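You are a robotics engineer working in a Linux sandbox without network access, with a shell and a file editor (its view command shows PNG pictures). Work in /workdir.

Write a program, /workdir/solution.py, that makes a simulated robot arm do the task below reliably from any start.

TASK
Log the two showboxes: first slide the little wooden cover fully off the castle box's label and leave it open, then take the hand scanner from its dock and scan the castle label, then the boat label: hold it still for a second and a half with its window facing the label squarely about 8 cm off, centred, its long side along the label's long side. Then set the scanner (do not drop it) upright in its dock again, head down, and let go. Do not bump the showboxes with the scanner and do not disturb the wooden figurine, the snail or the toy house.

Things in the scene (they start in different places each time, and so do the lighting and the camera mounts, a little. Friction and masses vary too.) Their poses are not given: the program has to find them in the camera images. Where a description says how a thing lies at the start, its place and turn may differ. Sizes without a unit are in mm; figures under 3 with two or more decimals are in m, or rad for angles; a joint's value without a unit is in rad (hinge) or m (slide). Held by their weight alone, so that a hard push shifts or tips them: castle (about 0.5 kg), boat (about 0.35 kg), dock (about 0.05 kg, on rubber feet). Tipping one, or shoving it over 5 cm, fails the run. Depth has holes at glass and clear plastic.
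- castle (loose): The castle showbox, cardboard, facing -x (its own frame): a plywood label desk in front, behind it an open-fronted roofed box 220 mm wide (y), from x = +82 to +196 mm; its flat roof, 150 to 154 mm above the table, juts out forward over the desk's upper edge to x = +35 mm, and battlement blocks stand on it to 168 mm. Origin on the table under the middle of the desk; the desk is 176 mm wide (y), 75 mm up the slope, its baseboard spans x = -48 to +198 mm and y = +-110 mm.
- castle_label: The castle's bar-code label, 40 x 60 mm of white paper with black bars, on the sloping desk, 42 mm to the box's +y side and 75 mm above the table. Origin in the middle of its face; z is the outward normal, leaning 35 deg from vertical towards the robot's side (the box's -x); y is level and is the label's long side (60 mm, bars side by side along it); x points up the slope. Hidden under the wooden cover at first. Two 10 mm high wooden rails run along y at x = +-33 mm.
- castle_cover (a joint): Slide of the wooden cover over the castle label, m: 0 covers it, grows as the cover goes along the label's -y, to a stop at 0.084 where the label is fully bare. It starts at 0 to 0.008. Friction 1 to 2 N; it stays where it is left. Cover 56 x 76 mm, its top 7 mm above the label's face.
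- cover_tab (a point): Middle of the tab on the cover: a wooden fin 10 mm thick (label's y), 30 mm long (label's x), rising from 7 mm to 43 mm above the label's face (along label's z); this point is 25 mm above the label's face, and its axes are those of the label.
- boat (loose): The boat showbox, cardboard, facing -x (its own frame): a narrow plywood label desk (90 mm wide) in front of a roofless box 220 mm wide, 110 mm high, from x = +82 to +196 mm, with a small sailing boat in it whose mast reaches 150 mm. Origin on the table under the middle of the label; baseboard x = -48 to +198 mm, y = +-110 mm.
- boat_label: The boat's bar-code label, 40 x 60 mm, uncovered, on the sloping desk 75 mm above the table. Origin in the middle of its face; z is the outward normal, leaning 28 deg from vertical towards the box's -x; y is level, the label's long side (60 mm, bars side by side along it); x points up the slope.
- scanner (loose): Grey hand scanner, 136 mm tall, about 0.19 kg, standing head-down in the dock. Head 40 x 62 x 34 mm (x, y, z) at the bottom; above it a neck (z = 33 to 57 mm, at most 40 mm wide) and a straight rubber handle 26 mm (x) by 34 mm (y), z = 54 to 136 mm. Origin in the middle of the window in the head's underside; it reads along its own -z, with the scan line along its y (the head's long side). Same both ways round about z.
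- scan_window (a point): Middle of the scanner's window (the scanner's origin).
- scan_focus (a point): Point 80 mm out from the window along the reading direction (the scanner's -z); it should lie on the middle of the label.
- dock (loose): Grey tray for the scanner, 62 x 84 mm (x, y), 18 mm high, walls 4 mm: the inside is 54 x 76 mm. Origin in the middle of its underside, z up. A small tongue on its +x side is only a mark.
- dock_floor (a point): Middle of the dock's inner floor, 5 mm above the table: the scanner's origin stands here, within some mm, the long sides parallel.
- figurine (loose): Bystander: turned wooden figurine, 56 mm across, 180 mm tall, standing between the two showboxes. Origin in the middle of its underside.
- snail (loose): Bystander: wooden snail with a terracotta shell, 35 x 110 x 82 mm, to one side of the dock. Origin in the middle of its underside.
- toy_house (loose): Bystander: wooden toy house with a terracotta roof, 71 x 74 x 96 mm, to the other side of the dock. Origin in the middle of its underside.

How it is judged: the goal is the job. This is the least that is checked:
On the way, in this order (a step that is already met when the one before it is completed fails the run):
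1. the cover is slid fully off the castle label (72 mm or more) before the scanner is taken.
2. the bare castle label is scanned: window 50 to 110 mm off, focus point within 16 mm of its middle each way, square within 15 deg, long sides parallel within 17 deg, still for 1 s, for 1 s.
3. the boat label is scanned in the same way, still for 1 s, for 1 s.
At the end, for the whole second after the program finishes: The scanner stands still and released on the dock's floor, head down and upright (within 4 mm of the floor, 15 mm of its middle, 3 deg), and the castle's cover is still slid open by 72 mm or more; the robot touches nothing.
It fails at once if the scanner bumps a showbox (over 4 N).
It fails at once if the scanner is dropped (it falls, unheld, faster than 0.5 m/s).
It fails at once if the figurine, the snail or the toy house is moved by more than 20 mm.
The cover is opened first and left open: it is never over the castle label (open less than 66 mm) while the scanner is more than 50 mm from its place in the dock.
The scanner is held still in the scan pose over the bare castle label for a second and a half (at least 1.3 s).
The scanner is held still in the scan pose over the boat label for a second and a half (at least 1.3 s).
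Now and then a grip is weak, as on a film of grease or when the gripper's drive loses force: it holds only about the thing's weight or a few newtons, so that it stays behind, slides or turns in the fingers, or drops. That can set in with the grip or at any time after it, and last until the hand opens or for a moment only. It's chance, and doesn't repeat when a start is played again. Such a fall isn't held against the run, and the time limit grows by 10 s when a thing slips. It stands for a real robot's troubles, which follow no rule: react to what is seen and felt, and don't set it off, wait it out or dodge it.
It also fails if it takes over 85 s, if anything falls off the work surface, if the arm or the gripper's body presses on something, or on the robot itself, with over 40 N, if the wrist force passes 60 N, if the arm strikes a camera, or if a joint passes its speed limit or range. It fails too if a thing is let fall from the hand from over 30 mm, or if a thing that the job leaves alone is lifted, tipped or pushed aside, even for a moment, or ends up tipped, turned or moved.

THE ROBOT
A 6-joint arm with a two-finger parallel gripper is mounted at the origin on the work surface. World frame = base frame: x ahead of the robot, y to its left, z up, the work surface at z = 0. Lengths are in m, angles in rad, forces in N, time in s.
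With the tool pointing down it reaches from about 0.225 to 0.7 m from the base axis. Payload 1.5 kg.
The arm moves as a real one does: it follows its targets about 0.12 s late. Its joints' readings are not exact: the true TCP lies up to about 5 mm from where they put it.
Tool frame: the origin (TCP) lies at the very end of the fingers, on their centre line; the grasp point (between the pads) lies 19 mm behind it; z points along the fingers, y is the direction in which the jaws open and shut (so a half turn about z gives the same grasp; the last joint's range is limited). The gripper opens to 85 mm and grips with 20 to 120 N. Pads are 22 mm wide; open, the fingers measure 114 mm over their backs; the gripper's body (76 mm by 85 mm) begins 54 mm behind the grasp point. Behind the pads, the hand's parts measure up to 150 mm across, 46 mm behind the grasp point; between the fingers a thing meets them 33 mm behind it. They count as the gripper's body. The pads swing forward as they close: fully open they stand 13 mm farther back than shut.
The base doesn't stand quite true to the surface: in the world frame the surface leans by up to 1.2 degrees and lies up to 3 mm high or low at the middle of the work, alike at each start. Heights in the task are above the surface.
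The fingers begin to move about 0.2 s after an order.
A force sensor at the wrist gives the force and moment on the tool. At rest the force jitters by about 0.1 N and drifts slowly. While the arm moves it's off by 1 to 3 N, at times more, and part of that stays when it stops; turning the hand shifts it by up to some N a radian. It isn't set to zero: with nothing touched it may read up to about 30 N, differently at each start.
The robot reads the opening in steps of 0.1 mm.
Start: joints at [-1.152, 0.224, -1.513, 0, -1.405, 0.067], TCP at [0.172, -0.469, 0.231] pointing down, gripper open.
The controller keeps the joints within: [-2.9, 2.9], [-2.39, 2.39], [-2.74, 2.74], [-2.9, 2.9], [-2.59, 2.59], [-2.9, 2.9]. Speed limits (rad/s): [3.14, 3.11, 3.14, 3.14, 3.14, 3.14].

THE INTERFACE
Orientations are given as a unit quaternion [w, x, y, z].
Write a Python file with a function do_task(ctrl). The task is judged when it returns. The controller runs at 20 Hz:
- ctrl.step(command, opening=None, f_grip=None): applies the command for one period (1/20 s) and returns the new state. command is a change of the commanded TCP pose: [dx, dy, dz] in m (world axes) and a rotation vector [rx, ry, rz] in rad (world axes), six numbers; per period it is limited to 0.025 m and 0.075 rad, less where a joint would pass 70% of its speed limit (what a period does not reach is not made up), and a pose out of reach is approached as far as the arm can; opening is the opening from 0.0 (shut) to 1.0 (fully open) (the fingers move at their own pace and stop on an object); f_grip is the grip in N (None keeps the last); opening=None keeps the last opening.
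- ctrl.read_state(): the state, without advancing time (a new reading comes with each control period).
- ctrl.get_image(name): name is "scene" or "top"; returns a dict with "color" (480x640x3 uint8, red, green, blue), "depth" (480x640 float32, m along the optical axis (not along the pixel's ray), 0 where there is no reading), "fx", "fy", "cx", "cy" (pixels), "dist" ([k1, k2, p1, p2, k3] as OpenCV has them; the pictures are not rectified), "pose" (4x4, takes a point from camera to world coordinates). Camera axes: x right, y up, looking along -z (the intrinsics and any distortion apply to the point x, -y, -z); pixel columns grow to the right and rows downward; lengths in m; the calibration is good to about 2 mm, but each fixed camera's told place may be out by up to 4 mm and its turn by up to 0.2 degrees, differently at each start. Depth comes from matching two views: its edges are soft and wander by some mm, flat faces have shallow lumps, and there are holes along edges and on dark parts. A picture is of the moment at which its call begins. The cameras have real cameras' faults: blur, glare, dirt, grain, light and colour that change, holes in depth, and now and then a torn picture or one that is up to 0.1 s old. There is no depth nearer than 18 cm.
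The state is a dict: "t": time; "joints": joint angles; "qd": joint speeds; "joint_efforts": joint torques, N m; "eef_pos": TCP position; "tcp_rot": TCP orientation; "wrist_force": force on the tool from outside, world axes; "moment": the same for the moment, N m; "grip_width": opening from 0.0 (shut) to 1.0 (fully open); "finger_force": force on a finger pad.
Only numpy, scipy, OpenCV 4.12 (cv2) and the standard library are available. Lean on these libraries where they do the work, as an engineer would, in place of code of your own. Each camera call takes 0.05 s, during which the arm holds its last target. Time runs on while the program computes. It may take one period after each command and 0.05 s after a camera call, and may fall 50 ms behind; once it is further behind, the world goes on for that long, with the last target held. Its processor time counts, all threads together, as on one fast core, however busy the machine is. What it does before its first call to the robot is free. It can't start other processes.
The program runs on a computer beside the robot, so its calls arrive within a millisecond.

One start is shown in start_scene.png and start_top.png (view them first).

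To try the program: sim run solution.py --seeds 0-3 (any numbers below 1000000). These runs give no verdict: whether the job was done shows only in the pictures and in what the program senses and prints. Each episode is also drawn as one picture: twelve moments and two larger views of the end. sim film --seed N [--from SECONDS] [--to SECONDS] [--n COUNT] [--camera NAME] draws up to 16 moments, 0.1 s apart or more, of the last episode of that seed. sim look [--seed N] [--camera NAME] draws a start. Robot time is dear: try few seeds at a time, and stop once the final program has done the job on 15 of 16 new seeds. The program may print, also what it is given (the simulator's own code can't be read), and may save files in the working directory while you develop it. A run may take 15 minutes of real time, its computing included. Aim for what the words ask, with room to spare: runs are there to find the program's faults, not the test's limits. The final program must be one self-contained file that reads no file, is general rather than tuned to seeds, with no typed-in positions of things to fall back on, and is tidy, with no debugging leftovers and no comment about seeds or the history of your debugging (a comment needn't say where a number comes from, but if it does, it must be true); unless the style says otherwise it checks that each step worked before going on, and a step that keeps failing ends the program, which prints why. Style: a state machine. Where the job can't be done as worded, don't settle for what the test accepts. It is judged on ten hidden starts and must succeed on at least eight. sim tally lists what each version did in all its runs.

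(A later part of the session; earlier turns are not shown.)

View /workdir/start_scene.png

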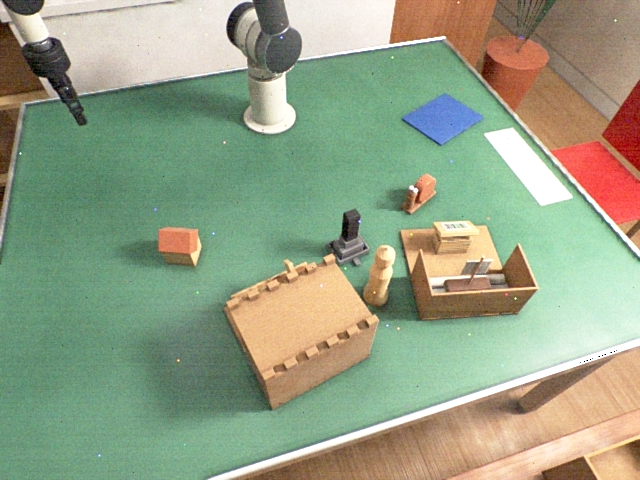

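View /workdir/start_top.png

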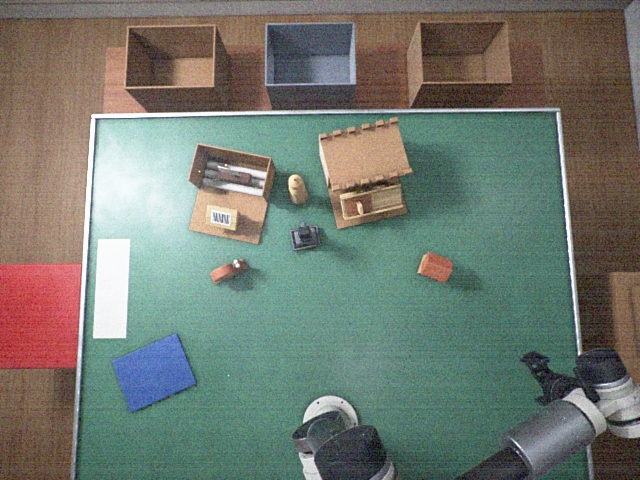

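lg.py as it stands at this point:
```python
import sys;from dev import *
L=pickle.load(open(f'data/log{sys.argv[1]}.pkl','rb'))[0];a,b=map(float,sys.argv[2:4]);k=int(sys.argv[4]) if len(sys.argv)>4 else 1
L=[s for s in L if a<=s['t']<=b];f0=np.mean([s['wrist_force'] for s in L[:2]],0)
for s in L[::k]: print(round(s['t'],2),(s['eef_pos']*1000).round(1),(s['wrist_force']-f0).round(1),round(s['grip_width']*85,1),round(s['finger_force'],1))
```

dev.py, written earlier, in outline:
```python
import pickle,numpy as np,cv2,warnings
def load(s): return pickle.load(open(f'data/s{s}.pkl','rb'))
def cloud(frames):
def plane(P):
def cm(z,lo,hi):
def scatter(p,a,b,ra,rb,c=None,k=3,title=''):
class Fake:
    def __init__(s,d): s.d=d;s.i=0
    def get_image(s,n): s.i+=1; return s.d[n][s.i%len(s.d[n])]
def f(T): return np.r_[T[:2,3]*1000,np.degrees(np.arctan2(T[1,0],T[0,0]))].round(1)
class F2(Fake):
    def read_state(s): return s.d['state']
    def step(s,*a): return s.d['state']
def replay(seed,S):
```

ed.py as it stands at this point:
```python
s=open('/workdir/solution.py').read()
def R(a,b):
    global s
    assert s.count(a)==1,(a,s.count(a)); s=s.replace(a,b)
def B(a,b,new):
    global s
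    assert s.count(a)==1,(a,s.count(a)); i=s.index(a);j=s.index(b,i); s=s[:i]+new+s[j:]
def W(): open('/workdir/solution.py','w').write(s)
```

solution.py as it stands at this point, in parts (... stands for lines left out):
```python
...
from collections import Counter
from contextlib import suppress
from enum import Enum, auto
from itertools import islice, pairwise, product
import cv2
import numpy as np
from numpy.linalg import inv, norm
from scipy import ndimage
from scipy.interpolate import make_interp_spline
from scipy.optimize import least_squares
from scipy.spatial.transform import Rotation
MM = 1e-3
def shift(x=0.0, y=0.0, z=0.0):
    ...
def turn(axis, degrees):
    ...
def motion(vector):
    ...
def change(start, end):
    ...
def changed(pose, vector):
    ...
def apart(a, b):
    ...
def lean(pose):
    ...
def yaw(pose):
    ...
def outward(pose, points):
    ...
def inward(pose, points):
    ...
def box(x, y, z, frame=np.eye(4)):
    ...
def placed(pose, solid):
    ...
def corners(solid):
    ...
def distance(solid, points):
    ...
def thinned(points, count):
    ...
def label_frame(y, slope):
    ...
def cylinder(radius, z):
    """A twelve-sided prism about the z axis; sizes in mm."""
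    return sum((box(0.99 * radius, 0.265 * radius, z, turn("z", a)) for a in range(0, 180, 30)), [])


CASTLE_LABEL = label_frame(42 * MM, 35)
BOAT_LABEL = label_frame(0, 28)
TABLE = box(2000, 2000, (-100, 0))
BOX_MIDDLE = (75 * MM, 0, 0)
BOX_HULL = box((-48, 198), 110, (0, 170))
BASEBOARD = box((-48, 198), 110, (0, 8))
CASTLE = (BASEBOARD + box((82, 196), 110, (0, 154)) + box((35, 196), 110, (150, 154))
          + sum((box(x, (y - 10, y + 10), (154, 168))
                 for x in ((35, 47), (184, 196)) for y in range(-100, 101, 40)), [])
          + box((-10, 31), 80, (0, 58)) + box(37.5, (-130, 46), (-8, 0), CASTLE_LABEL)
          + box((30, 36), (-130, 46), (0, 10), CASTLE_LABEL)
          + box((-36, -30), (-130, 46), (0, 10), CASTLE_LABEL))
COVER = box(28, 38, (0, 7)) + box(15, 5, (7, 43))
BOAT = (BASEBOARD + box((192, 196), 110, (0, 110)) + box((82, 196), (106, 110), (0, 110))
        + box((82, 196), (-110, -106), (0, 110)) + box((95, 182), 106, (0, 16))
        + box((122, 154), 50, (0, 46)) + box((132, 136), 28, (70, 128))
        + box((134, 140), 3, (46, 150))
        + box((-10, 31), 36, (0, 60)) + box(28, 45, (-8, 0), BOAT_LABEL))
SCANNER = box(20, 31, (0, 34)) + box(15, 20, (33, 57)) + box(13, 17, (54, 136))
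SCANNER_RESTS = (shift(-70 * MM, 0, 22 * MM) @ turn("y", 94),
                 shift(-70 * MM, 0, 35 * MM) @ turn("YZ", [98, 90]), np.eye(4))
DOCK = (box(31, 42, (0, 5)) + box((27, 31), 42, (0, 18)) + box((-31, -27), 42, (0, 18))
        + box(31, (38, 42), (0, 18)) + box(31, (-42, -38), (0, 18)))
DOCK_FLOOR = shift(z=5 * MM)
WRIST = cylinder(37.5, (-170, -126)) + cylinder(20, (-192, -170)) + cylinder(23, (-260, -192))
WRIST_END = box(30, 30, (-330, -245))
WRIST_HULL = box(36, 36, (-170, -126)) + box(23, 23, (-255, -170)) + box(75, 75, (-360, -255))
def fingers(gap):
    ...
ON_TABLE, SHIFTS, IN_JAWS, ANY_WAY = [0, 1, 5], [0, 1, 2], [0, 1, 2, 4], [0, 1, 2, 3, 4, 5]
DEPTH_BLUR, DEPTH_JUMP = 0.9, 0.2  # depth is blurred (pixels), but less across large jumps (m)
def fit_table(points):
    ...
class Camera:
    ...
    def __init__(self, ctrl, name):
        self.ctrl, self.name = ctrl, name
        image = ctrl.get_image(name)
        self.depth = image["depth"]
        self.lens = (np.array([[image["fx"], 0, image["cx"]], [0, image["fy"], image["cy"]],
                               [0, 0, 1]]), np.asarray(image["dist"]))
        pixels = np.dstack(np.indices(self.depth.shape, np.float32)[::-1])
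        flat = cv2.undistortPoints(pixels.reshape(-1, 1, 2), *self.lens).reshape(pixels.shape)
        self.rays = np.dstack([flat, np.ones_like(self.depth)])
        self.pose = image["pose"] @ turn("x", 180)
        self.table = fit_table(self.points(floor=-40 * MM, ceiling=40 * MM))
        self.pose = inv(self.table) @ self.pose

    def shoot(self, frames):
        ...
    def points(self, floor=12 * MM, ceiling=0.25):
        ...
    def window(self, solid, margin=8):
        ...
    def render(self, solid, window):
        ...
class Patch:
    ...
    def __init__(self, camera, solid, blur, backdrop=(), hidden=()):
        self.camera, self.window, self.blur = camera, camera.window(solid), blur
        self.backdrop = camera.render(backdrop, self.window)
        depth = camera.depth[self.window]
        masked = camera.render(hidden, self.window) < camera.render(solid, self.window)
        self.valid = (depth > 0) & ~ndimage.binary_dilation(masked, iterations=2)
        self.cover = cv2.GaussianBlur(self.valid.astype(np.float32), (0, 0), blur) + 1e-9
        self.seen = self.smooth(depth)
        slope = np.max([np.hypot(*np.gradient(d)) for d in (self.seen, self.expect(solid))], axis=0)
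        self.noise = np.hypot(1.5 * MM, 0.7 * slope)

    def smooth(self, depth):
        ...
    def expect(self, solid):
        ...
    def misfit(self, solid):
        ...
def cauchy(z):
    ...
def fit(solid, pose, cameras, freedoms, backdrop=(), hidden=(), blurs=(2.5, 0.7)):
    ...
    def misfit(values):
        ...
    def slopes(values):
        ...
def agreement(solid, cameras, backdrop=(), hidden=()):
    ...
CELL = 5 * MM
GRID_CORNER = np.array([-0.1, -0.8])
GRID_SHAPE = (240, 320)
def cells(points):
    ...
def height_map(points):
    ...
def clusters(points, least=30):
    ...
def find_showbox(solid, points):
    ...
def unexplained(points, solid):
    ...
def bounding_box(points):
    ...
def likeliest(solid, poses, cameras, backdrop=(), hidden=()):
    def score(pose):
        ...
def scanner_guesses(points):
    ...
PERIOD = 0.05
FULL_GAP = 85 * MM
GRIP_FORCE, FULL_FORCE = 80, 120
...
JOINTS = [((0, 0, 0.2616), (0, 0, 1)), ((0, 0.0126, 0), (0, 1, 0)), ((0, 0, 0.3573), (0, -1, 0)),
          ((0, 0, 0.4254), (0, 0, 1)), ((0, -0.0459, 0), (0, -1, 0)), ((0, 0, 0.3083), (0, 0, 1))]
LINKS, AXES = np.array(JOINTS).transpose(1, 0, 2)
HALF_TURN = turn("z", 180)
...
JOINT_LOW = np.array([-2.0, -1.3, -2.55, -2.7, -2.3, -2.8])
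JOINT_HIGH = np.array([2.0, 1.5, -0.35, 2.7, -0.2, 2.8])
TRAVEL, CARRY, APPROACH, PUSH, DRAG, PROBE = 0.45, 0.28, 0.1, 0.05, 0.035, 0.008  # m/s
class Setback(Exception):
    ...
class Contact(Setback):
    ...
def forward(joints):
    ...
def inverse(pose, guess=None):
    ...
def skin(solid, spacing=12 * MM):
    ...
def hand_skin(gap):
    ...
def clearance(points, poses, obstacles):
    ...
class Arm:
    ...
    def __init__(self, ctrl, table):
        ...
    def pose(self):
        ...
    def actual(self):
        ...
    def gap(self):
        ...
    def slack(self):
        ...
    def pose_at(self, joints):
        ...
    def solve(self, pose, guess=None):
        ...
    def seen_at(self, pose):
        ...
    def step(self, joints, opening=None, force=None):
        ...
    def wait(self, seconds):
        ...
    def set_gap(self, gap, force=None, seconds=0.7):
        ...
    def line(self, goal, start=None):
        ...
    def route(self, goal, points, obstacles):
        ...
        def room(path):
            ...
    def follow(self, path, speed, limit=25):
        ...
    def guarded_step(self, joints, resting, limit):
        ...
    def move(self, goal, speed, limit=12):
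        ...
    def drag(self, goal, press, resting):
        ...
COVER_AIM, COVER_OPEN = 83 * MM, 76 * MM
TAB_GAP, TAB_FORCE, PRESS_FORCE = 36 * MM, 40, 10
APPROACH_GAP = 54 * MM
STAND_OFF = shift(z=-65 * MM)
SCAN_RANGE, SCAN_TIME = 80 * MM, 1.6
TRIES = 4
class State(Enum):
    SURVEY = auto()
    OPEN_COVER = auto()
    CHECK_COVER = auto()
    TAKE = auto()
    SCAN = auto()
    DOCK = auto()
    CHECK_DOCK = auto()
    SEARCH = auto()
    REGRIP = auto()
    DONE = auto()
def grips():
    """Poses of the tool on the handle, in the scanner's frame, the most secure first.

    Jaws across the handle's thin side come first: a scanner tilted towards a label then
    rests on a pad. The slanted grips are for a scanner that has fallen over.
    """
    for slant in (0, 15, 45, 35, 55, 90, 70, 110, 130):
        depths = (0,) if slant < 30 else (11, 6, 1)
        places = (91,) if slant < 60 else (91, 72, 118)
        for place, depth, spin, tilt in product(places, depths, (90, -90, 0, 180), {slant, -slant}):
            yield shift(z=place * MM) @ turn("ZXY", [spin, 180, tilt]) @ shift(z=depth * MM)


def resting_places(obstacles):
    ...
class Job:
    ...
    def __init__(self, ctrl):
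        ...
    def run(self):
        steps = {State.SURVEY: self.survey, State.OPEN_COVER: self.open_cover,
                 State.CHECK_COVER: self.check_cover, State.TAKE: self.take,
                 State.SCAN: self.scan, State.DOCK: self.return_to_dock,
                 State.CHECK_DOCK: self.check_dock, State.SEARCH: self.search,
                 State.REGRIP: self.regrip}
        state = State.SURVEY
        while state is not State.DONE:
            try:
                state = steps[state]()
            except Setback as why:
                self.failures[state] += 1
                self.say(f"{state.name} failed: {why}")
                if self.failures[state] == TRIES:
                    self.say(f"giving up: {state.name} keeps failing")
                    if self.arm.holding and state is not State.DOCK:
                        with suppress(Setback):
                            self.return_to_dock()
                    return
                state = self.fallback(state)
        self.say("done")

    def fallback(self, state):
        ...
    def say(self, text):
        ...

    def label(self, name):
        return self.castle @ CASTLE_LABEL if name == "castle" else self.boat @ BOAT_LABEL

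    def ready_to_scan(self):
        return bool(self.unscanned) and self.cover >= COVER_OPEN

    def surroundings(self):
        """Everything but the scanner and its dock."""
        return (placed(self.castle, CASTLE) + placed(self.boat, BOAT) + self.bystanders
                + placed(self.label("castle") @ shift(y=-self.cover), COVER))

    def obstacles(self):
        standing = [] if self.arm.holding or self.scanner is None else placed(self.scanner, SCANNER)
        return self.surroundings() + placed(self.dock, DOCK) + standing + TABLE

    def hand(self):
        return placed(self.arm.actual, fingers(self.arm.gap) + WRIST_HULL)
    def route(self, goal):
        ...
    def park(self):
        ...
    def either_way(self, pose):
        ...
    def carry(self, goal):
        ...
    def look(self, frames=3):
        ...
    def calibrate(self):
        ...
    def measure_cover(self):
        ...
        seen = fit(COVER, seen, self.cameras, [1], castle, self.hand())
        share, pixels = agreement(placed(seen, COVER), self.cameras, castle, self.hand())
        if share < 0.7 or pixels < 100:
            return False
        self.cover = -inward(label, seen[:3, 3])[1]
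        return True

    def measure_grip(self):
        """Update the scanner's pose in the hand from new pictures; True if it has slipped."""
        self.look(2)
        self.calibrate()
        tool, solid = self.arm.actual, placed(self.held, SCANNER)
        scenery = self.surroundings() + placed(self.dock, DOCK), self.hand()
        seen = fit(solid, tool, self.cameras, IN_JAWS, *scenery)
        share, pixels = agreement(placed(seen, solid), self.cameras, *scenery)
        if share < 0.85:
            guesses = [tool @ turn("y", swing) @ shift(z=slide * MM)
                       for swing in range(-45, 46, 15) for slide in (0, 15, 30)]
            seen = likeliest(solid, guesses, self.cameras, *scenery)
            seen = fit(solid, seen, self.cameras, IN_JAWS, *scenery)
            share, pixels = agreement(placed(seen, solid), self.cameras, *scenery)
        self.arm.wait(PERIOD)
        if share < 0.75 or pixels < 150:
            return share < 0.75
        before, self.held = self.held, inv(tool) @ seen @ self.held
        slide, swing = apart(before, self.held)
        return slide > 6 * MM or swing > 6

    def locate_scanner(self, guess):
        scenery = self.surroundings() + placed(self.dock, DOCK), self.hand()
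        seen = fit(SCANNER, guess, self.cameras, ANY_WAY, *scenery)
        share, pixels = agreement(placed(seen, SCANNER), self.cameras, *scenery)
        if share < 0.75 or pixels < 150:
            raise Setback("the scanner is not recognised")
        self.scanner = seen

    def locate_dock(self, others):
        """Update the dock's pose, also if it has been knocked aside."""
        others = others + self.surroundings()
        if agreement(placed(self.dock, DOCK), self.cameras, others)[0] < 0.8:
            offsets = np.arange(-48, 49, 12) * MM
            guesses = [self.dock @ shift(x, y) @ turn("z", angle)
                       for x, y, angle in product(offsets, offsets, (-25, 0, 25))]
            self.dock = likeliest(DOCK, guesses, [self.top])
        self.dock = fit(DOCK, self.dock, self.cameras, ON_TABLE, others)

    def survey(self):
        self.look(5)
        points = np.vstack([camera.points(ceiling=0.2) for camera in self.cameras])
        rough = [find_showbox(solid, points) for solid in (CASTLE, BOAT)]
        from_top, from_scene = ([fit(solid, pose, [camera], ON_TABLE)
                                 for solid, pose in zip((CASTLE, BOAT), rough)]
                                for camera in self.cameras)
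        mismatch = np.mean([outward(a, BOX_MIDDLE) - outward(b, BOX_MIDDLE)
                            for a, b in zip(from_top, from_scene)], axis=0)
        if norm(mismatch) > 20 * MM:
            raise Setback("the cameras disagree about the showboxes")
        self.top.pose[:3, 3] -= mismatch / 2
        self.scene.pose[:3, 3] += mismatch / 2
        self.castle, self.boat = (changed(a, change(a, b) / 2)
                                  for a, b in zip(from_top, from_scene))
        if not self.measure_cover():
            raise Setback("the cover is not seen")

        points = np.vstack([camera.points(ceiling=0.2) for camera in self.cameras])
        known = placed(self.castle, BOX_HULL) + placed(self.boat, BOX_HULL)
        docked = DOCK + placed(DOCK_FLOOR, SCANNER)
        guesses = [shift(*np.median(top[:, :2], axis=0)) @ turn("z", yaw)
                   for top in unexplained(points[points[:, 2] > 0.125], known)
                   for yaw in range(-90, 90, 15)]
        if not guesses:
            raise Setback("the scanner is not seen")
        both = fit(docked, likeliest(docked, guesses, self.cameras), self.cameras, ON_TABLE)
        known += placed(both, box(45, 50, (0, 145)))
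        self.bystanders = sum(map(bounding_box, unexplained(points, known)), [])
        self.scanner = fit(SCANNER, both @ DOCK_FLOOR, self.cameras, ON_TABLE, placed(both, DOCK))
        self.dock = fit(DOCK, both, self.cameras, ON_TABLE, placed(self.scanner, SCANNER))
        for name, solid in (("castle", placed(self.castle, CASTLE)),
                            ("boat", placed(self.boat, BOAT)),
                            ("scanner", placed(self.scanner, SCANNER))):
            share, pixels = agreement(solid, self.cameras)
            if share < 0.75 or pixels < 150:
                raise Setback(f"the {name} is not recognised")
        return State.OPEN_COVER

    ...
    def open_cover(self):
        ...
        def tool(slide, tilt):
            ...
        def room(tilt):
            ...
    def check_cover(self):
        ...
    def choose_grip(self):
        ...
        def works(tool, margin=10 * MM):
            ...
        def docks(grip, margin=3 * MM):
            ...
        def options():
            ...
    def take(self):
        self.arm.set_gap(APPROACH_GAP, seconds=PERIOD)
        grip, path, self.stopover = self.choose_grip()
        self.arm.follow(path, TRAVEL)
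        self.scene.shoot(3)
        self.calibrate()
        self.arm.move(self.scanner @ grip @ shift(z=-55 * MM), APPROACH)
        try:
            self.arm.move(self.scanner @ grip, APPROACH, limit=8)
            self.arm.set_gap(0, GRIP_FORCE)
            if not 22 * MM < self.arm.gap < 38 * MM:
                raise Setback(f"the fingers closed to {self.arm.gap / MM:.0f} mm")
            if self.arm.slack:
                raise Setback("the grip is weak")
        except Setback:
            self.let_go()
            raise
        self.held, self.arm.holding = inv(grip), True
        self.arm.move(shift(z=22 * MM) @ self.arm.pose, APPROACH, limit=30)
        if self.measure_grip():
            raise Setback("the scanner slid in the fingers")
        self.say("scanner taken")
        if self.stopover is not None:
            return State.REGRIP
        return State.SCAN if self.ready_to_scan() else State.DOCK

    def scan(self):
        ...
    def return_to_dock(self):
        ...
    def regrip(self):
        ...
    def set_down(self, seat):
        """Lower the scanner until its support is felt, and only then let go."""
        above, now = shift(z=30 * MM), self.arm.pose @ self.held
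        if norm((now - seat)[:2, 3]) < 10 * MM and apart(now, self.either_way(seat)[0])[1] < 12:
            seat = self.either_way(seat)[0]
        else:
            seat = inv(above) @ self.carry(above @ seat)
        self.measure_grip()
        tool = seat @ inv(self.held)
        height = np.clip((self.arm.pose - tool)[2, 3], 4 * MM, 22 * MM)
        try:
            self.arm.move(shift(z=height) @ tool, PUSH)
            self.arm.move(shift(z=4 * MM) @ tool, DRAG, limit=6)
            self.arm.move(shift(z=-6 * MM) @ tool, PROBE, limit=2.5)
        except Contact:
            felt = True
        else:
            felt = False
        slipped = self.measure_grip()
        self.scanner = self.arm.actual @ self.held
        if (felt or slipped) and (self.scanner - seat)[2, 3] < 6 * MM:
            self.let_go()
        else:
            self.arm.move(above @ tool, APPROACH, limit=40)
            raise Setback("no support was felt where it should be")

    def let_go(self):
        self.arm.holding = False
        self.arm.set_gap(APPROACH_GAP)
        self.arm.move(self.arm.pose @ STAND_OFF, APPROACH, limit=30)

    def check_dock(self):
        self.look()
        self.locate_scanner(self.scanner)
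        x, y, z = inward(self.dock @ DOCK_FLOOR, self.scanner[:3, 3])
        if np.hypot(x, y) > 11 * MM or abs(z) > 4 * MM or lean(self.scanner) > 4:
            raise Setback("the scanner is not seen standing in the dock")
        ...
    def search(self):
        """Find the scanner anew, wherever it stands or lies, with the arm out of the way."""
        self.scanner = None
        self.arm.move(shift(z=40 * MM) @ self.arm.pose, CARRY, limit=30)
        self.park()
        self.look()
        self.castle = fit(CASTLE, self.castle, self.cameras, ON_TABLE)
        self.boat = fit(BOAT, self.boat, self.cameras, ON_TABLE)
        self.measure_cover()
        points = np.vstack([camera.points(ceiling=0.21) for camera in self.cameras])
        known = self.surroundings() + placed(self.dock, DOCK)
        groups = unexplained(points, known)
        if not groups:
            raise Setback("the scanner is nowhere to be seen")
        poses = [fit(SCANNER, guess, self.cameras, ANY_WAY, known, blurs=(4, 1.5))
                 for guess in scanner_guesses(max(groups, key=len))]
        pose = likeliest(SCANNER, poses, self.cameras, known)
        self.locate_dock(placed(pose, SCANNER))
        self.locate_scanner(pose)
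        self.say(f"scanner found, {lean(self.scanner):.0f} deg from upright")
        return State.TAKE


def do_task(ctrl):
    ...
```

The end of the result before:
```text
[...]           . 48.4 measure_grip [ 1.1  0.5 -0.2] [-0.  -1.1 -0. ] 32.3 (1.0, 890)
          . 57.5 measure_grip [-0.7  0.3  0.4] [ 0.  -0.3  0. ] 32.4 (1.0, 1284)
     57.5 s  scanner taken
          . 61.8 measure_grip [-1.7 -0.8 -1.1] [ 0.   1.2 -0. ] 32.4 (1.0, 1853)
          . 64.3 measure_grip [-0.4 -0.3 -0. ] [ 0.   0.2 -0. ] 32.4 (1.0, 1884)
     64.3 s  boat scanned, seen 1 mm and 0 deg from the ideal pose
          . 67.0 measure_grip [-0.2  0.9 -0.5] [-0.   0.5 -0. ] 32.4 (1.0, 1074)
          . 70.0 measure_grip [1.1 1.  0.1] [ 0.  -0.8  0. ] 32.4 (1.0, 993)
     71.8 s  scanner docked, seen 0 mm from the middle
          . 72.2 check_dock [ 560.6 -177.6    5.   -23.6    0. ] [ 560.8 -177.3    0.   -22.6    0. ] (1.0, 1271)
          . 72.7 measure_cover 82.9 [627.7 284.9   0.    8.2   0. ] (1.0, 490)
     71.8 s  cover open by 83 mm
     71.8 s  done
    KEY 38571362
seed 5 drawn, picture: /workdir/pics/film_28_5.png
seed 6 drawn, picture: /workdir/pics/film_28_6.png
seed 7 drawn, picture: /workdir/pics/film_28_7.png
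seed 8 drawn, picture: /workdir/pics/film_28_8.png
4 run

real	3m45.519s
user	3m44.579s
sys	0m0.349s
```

```bash
cd /workdir; python3 lg.py 5 15.2 38 6; cat > t6.py <<'E'
from dev import *
from solution import *
import solution as S,sys
ims=[]
for n,j in replay(int(sys.argv[1]),S):
    if n!='measure_grip': continue
    h=j.held;r=j.measure_grip();sol=placed(j.arm.actual@j.held,SCANNER)
    print(j.arm.state['t'],r,(j.held[:3,3]*1000).round(1),round(180-lean(j.held),1))
    sc=j.scenery() if hasattr(j,'scenery') else (j.surroundings()+placed(j.dock,DOCK),j.hand())
    ims.append(panel(Patch(j.scene,sol,.7,*sc),sol))
cv2.imwrite('a.png',np.hstack(ims))
E
python3 t6.py 5; sim tally | tail -2
```

View /workdir/a.png

View /workdir/pics/film_28_5.png

```text
15.22 [549.7  48.6  95.9] [-0. -0.  0.] 54.0 0.0
15.52 [549.9  48.4  96.1] [-0.4  1.8  9.1] 32.8 78.0
15.82 [549.8  47.8  95.9] [ 0.2 -0.1 -2.2] 33.4 33.2
16.12 [549.8  47.6  95.9] [0.  0.1 0.1] 46.6 0.0
16.42 [549.8  47.6  95.9] [ 0.  0. -0.] 54.0 0.0
16.72 [549.8  47.6  95.9] [ 0.   0.1 -0.1] 54.0 0.0
17.02 [548.9  47.3 117.3] [0.8 1.1 1.7] 54.0 0.0
17.32 [549.7  47.4 149.2] [-0.6 -0.7  1.6] 54.0 0.0
17.62 [549.6  47.2 161.2] [-0.  -0.  -0.3] 54.0 0.0
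18.22 [548.8  48.5 162.5] [-0.5 -0.5 -0.7] 54.0 0.0
18.52 [549.2  49.6 172.3] [ 0.6 -0.8 -0.7] 54.0 0.0
18.82 [546.1  49.5 165.1] [ 0.2  0.4 -0.5] 54.0 0.0
19.32 [546.3  49.6 159.1] [ 0.3 -0.3  0.2] 54.0 0.0
19.62 [545.4  49.4 149.5] [ 0.3  0.5 -0. ] 54.0 0.0
19.92 [546.4  49.6 145.1] [ 0.9 -0.2  0.1] 54.0 0.0
20.22 [545.9  48.6 115.9] [ 0.2 -0.1 -0.4] 54.0 0.0
20.52 [545.7  47.8  94.8] [ 0.4  0.5 -0.4] 54.0 0.0
20.82 [546.1  47.9  94.5] [ 0.3 -0.1  0. ] 54.0 0.0
21.12 [546.3  47.9  94.8] [-1.   0.5 16.7] 33.3 76.2
21.42 [546.3  47.9  94.8] [-1.   0.4 16.6] 33.3 76.2
21.72 [543.4  47.4  96.5] [-0.6 -0.3 -3.5] 33.3 78.1
22.02 [545.9  47.8 115.7] [ 0.4 -0.1 -1.9] 33.3 78.2
22.86 [546.1  47.8 117.3] [-0.   0.2 -2.8] 33.3 78.2
23.16 [544.7  44.5 117.9] [-0.9  0.2 -2.7] 33.3 78.2
23.46 [542.8  41.9 117.4] [ 0.1  0.2 -2.2] 33.3 78.2
23.76 [543.4  41.9 117. ] [-0.  -0.  -2.4] 33.3 78.2
24.06 [543.3  41.9 113.8] [ 0.2  0.2 -2.3] 33.3 78.2
24.36 [543.2  41.9 111.9] [-0.1  0.  -2.3] 33.3 78.2
24.66 [542.9  41.8 109.1] [ 0.1  0.1 -2.3] 33.3 78.2
24.96 [542.9  41.9 106.8] [-0.6  0.6  1.3] 33.3 78.5
25.54 [543.2  41.8 106.7] [-1.   0.9  2.3] 33.3 78.4
25.84 [542.6  41.7 106.2] [0.3 0.2 0.1] 46.5 0.0
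26.14 [542.5  41.7 106.1] [ 0.1  0.1 -0.2] 54.0 0.0
26.44 [542.9  41.7 107.6] [ 0.6  0.2 -1.2] 54.0 0.0
26.74 [540.1  41.  129.3] [-0.  -0.5 -0.7] 54.0 0.0
27.04 [539.2  40.8 160.5] [ 0.6 -0.4 -1.1] 54.0 0.0
27.34 [538.4  42.3 172.5] [ 0.1  0.4 -0.1] 54.0 0.0
27.99 [537.8  43.1 173.8] [ 0.3 -0.  -0.2] 54.0 0.0
28.29 [544.1  46.1 176.4] [ 0.5  0.6 -0.5] 54.0 0.0
28.59 [546.7  43.7 162.3] [-0.3  0.1 -0.5] 54.0 0.0
29.09 [548.   43.4 159.4] [ 0.3 -0.1 -0.5] 54.0 0.0
29.39 [547.4  43.2 150.8] [-0.1  0.  -0.2] 54.0 0.0
29.69 [548.1  43.4 142.1] [-0.   0.4 -0.2] 54.0 0.0
29.99 [547.8  42.7 111.9] [0.7 0.5 0.3] 54.0 0.0
30.29 [547.6  42.6  95.5] [ 0.1  0.3 -0. ] 54.0 0.0
30.59 [547.8  42.6  95.5] [ 0.1  0.3 -0. ] 54.0 0.0
30.89 [548.   42.6  95.7] [-1.   1.4 15.2] 33.7 75.8
31.19 [548.   42.6  95.7] [-1.   1.4 15.2] 33.7 75.8
31.49 [544.3  42.  101.1] [ 0.2 -0.2 -3.8] 33.7 77.7
31.79 [547.4  42.5 116.7] [ 0.1  0.  -2.5] 33.7 77.7
32.64 [548.   42.3 118.8] [ 0.1 -0.1 -2.6] 32.6 83.0
32.94 [550.2  42.7 123. ] [ 0.3  0.1 -2.7] 32.6 83.0
33.24 [551.7  44.2 126.4] [ 0.1  0.6 -2. ] 32.6 83.0
33.54 [552.7  44.8 129.2] [-0.1 -0.3 -2.3] 32.6 83.0
33.84 [552.9  44.8 129.1] [-0.  -0.2 -2.5] 32.6 83.0
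34.14 [552.9  44.8 129.1] [ 0.1 -0.1 -2.5] 32.6 83.0
34.44 [552.8  44.8 128.4] [-0.1 -0.1 -2.7] 32.6 83.0
34.74 [553.3  45.  127.6] [ 0.  -0.2 -2.3] 32.6 83.0
35.04 [552.9  44.9 123.5] [-0.1  0.3 -2.3] 32.6 83.0
35.34 [552.8  44.7 120.7] [ 0.   0.  -2.3] 32.6 83.0
35.64 [552.8  44.7 118.9] [-0.   0.1 -2.2] 32.6 83.0
36.23 [552.8  44.7 119. ] [ 0.1  0.  -2.2] 32.6 83.0
36.52 [552.9  44.7 119. ] [ 0.1  0.  -0. ] 53.9 0.0
36.83 [552.9  44.7 119. ] [ 0.1  0.  -0.1] 54.0 0.0
37.12 [551.6  44.5 119.4] [ 0.7 -0.1 -0.8] 54.0 0.0
37.42 [549.7  43.7 151.2] [ 0.  -0.3  0.3] 54.0 0.0
37.73 [547.4  45.7 179.6] [-0.   0.5  0.1] 54.0 0.0
22.0667 True [ -3.1  -3.3 102. ] 3.1
22.4 False [ -3.1  -3.9 102.1] 3.3
25.2083 True [  2.3   1.4 100.4] 0.8
31.7917 True [ -4.5  -0.2 116.3] 1.9
32.1417 True [-22.3  -1.  118.5] 7.3
35.7917 True [ -4.7  -1.9 116. ] 1.6
51.4667 True [-84.1   1.   10.9] 90.5
version 7, dbg.py: 4 runs, on seeds 5-8; peak wrist force 31 N, highest fall 158 mm, largest shift of a thing to be left alone 6 mm
The program as it stands hasn't run.
```

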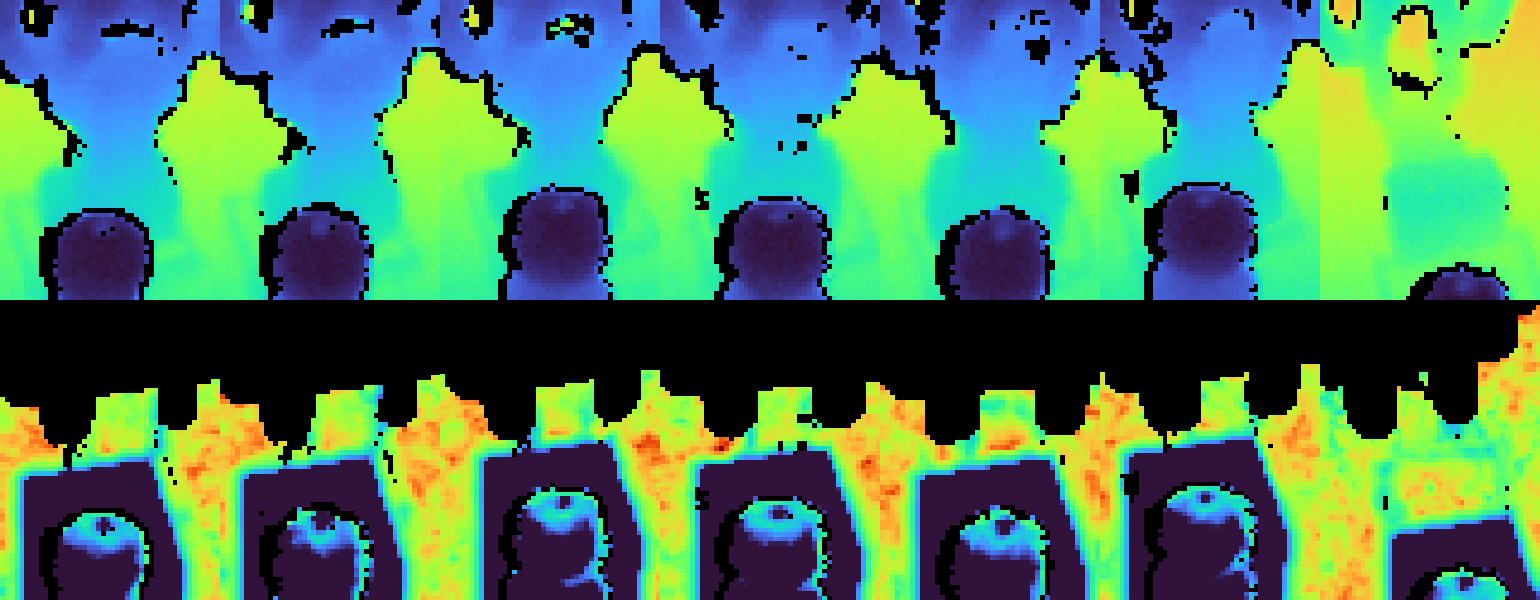

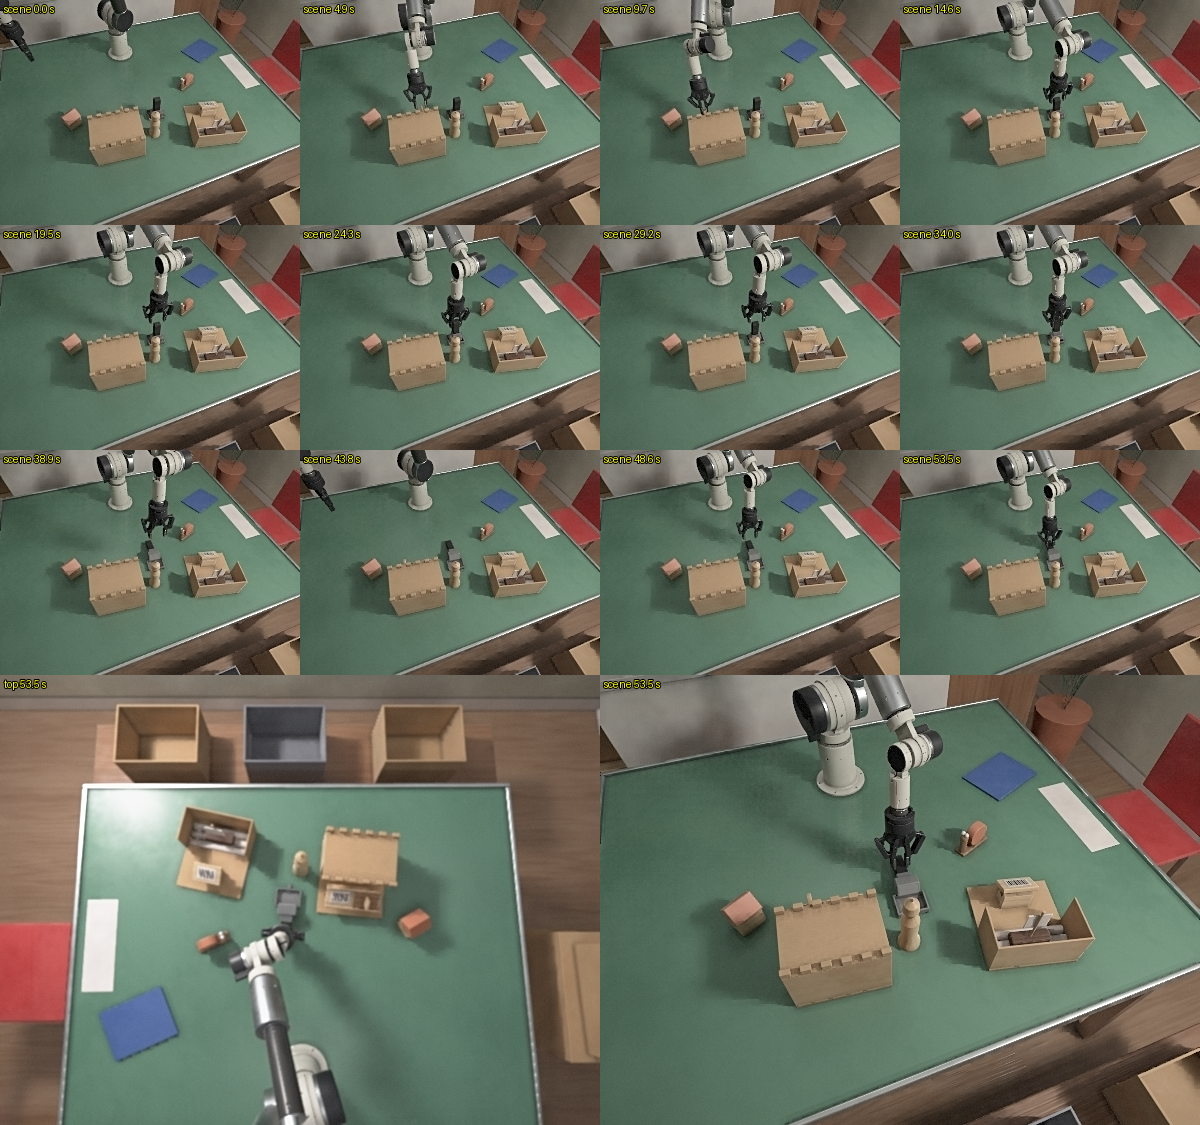

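```bash
cd /workdir; python3 - <<'E'
from ed import *
R('''        self.pose = inv(self.table) @ self.pose
''','''        self.pose = inv(self.table) @ self.pose
        self.clutter = []  # boxes round things without a model, whose pixels fits ignore
''')
R('''        self.valid = (depth > 0)''','''        points = outward(camera.pose, (camera.rays[self.window] * depth[..., None]).reshape(-1, 3))
        clutter = (distance(camera.clutter, points) < 0) & (points[:, 2] > 10 * MM)
        masked |= clutter.reshape(depth.shape)
        self.valid = (depth > 0)''')
R('''unexplained(points, known)), [])
''','''unexplained(points, known)), [])
        self.top.clutter = self.scene.clutter = self.bystanders
''')
B('    def surroundings(self):','    def obstacles','''    def showboxes(self):
        return (placed(self.castle, CASTLE) + placed(self.boat, BOAT)
                + placed(self.label("castle") @ shift(y=-self.cover), COVER))

    def surroundings(self):
        return self.showboxes() + self.bystanders

    def scenery(self):
        """What the scanner is seen against, and what may hide it."""
        return self.showboxes() + placed(self.dock, DOCK), self.hand()

''')
import ed
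ed.s=ed.s.replace('scenery = self.surroundings() + placed(self.dock, DOCK), self.hand()','scenery = self.scenery()')
R('others = others + self.surroundings()','others = others + self.showboxes()')
R('SCANNER = box(20, 31, (0, 34)) +','HEAD = box(20, 31, (0, 34))\nSCANNER = HEAD +')
B('        share, pixels = agreement(placed(seen, solid), self.cameras, *scenery)\n        if share < 0.85','        before, self.held','''        if agreement(placed(seen, solid), self.cameras, *scenery)[0] < 0.85:
            guesses = [tool @ turn("y", swing) @ shift(z=slide * MM)
                       for swing in range(-45, 46, 15) for slide in (0, 15, 30)]
            seen = likeliest(solid, guesses + [seen], self.cameras, *scenery)
            seen = fit(solid, seen, self.cameras, ANY_WAY, *scenery)
        share, pixels = agreement(placed(seen @ self.held, HEAD), self.cameras, *scenery)
        self.arm.wait(PERIOD)
        if share < 0.7 or pixels < 100:
            return share < 0.7
''')
R('''True if it has slipped."""''','''True if it has slipped.

        Only the head shows a slide along the handle, so with the head hidden nothing changes.
        """''')
B('        try:\n            self.arm.move(shift(z=height)','    def let_go','''        self.arm.move(shift(z=height) @ tool, PUSH)
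        free = self.arm.wait(0.15)[2]
        with suppress(Contact):
            self.arm.move(shift(z=4 * MM) @ tool, DRAG, limit=5)
            self.arm.move(shift(z=-12 * MM) @ tool, PROBE, limit=2.5)
        supported = self.arm.wait(0.15)[2] - free > 1.5
        self.measure_grip()
        self.scanner = self.arm.actual @ self.held
        if not supported or (self.scanner - seat)[2, 3] > 7 * MM:
            self.arm.move(above @ tool, APPROACH, limit=40)
            raise Setback("no support was felt where it should be")
        self.let_go()

''')
R('''        known = self.surroundings() + placed(self.dock, DOCK)
        groups = unexplained(points, known)''','''        known = self.showboxes() + placed(self.dock, DOCK)
        groups = unexplained(points, known + self.bystanders)''')
R('places = (91,) if slant < 60 else (91, 72, 118)','places = (93,) if slant < 60 else (93, 72, 118)')
W()
t=open('t6.py').read().replace("h=j.held;","h=j.held=inv(shift(z=.091)@turn('x',180));print(agreement(placed(j.arm.actual@h,HEAD),j.cameras,*j.scenery()),end=' ');");open('t6.py','w').write(t)
t=open('dev.py').read().replace("c.pose=p;","c.pose=p;c.clutter=j.bystanders;");open('dev.py','w').write(t)
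E
python3 t6.py 5; sim film --seed 6 --from 26.3 --to 28.5 --n 12
```

View /workdir/a.png

```text
(0.9606741573033708, 171) 22.0667 False [ 2.6  0.  90.8] 0.5
(0.9382022471910112, 167) 22.4 False [ 1.6 -0.6 90.8] 1.1
(0.9574468085106383, 135) 25.2083 False [ 2.6  0.1 91.1] 0.8
(0.9726027397260274, 213) 31.7917 False [-3.2 -0.1 93.8] 3.2
(0.9651741293532339, 194) 32.1417 False [-3.1 -0.1 94. ] 2.7
(0.8453038674033149, 153) 35.7917 False [-3.6  0.1 93.2] 2.6
(1.0, 0) 51.4667 True [-85.2   1.1  11. ] 90.5
picture: /workdir/pics/part_1_6.png
```

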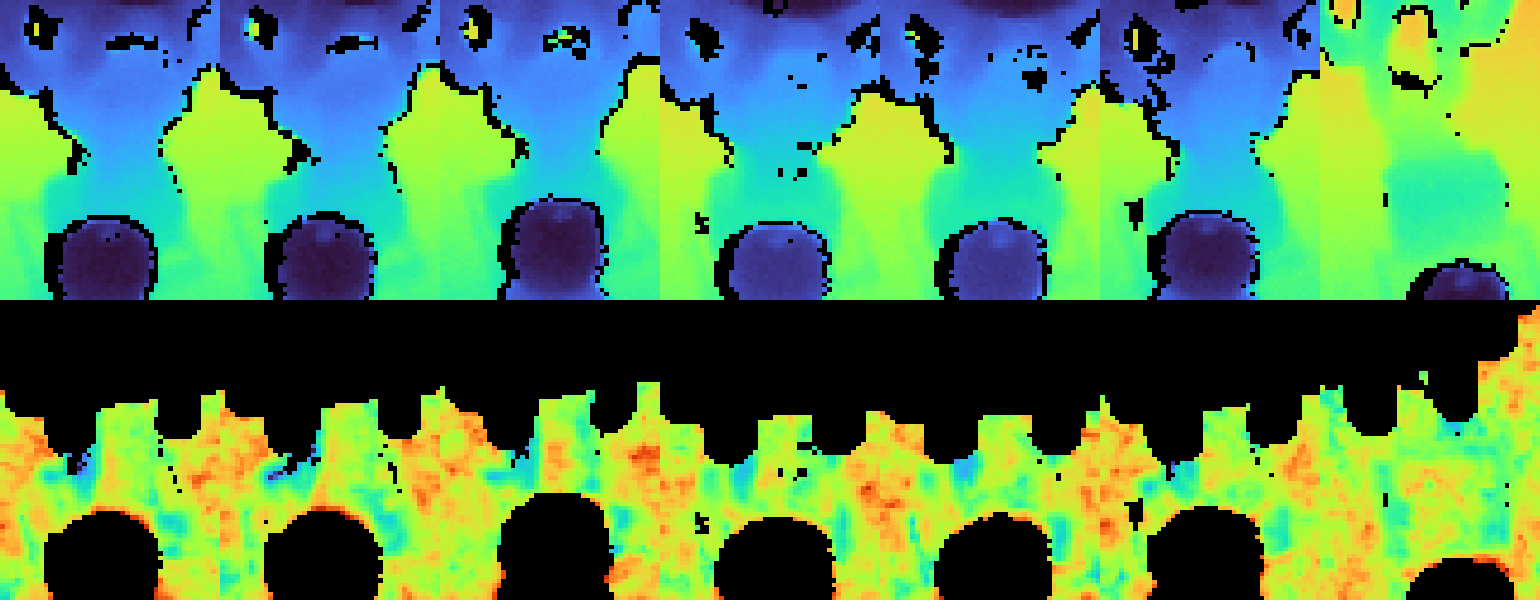

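View /workdir/pics/part_1_6.png

```bash
cd /workdir; cat > t7.py <<'E'
from dev import *
from solution import *
import solution as S,sys
for seed in map(int,sys.argv[1:]):
    ref=None;o=[]
    for n,j in replay(seed,S):
        if n!='measure_grip' and n!='search' and n!='check_dock': continue
        P=j.scene.points(floor=.025);c=[]
        for f_,h in j.bystanders:
            q=P[distance([(f_,h)],P)<.008];c.append(q[:,:2].mean(0) if len(q)>30 else np.full(2,np.nan))
        c=np.array(c)
        if ref is None: ref=c;print(seed,[(f_[:2,3].round(2),round(h[2]*2,3)) for f_,h in j.bystanders])
        print('  ',round(j.arm.state['t'],1),n,(norm(c-ref,axis=1)*1000).round(1))
E
python3 t7.py 6 7 8
```

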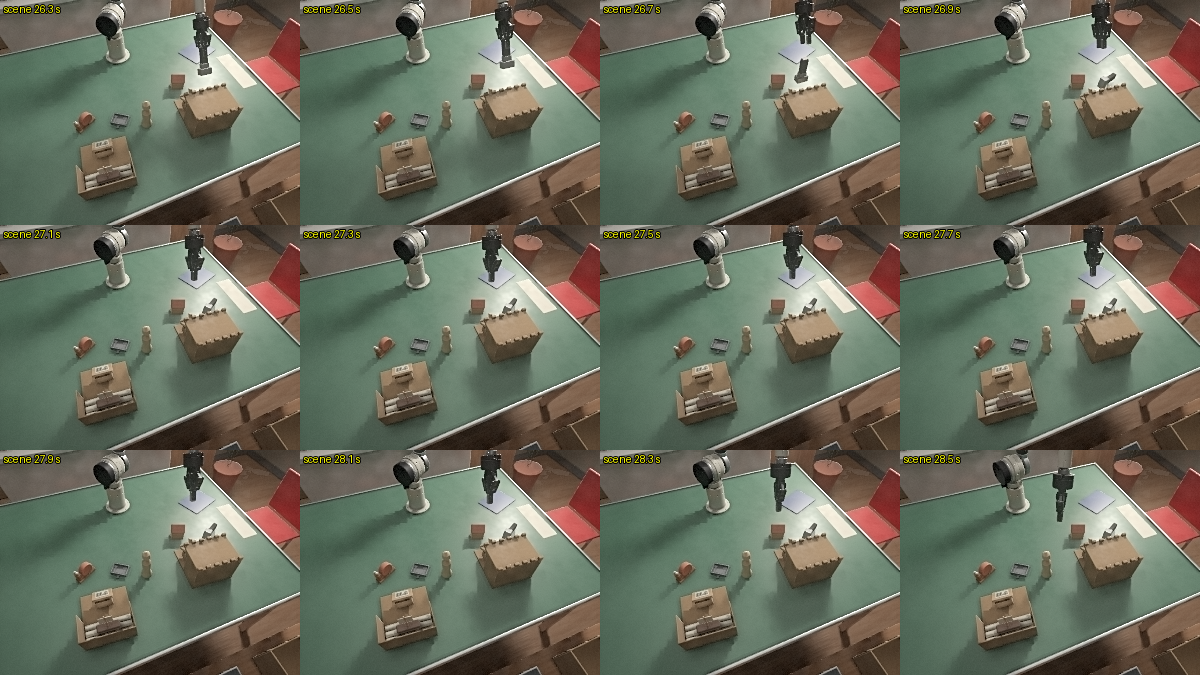

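```text
6 [(array([0.39, 0.25]), 0.098), (array([ 0.46, -0.3 ]), 0.084), (array([ 0.57, -0.01]), 0.181)]
   18.9 measure_grip [0. 0. 0.]
   22.9 measure_grip [1.1 0.5 0.4]
   25.5 measure_grip [0.2 0.7 0.3]
   27.1 search [1.5 1.4 1. ]
   38.7 measure_grip [0.4 1.  0.3]
   43.5 measure_grip [ 0.1 10.2  0.3]
   46.0 measure_grip [ 0.3 11.9  0.6]
   51.2 measure_grip [0.6 0.2 0.3]
   54.1 measure_grip [0.4 0.3 0.2]
   56.2 check_dock [1.1 1.2 0.7]
7 [(array([0.41, 0.31]), 0.083), (array([ 0.43, -0.31]), 0.099), (array([0.6 , 0.05]), 0.181)]
   17.6 measure_grip [0. 0. 0.]
   19.3 measure_grip [1.3 0.5 0.4]
   21.9 measure_grip [0.5 0.5 0.4]
   24.6 measure_grip [23.3  0.3  0.5]
   27.0 measure_grip [25.   0.5  0.7]
   28.6 search [4.5 1.1 0.6]
   41.7 measure_grip [35.5  0.6  0.7]
   44.3 measure_grip [2.2 0.6 0.8]
   47.1 measure_grip [2.3 0.5 0.6]
   56.2 measure_grip [1.3 0.3 0.6]
   60.4 measure_grip [2.1 0.3 0.4]
   63.3 measure_grip [2.2 0.6 0.6]
   65.5 check_dock [3.2 1.9 0.9]
8 [(array([0.42, 0.29]), 0.084), (array([ 0.46, -0.33]), 0.099), (array([0.59, 0.02]), 0.18)]
   19.1 measure_grip [0. 0. 0.]
   23.1 measure_grip [0.2 0.8 0.2]
   25.5 measure_grip [1.2 0.4 0.5]
   28.6 measure_grip [0.5 0.5 0.2]
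   30.5 search [1.7 0.3 0.9]
   42.3 measure_grip [0.4 0.4 0.4]
   45.2 measure_grip [0.5 0.4 0.2]
   48.0 measure_grip [1.5 0.4 0.5]
   57.1 measure_grip [0.4 0.4 0.3]
   61.4 measure_grip [0.8 0.5 0.3]
   63.9 measure_grip [0.3 0.4 0.4]
   66.7 measure_grip [0.6 0.8 0.3]
   69.6 measure_grip [0.5 0.7 0.4]
   71.8 check_dock [1.8 0.3 1.1]
```

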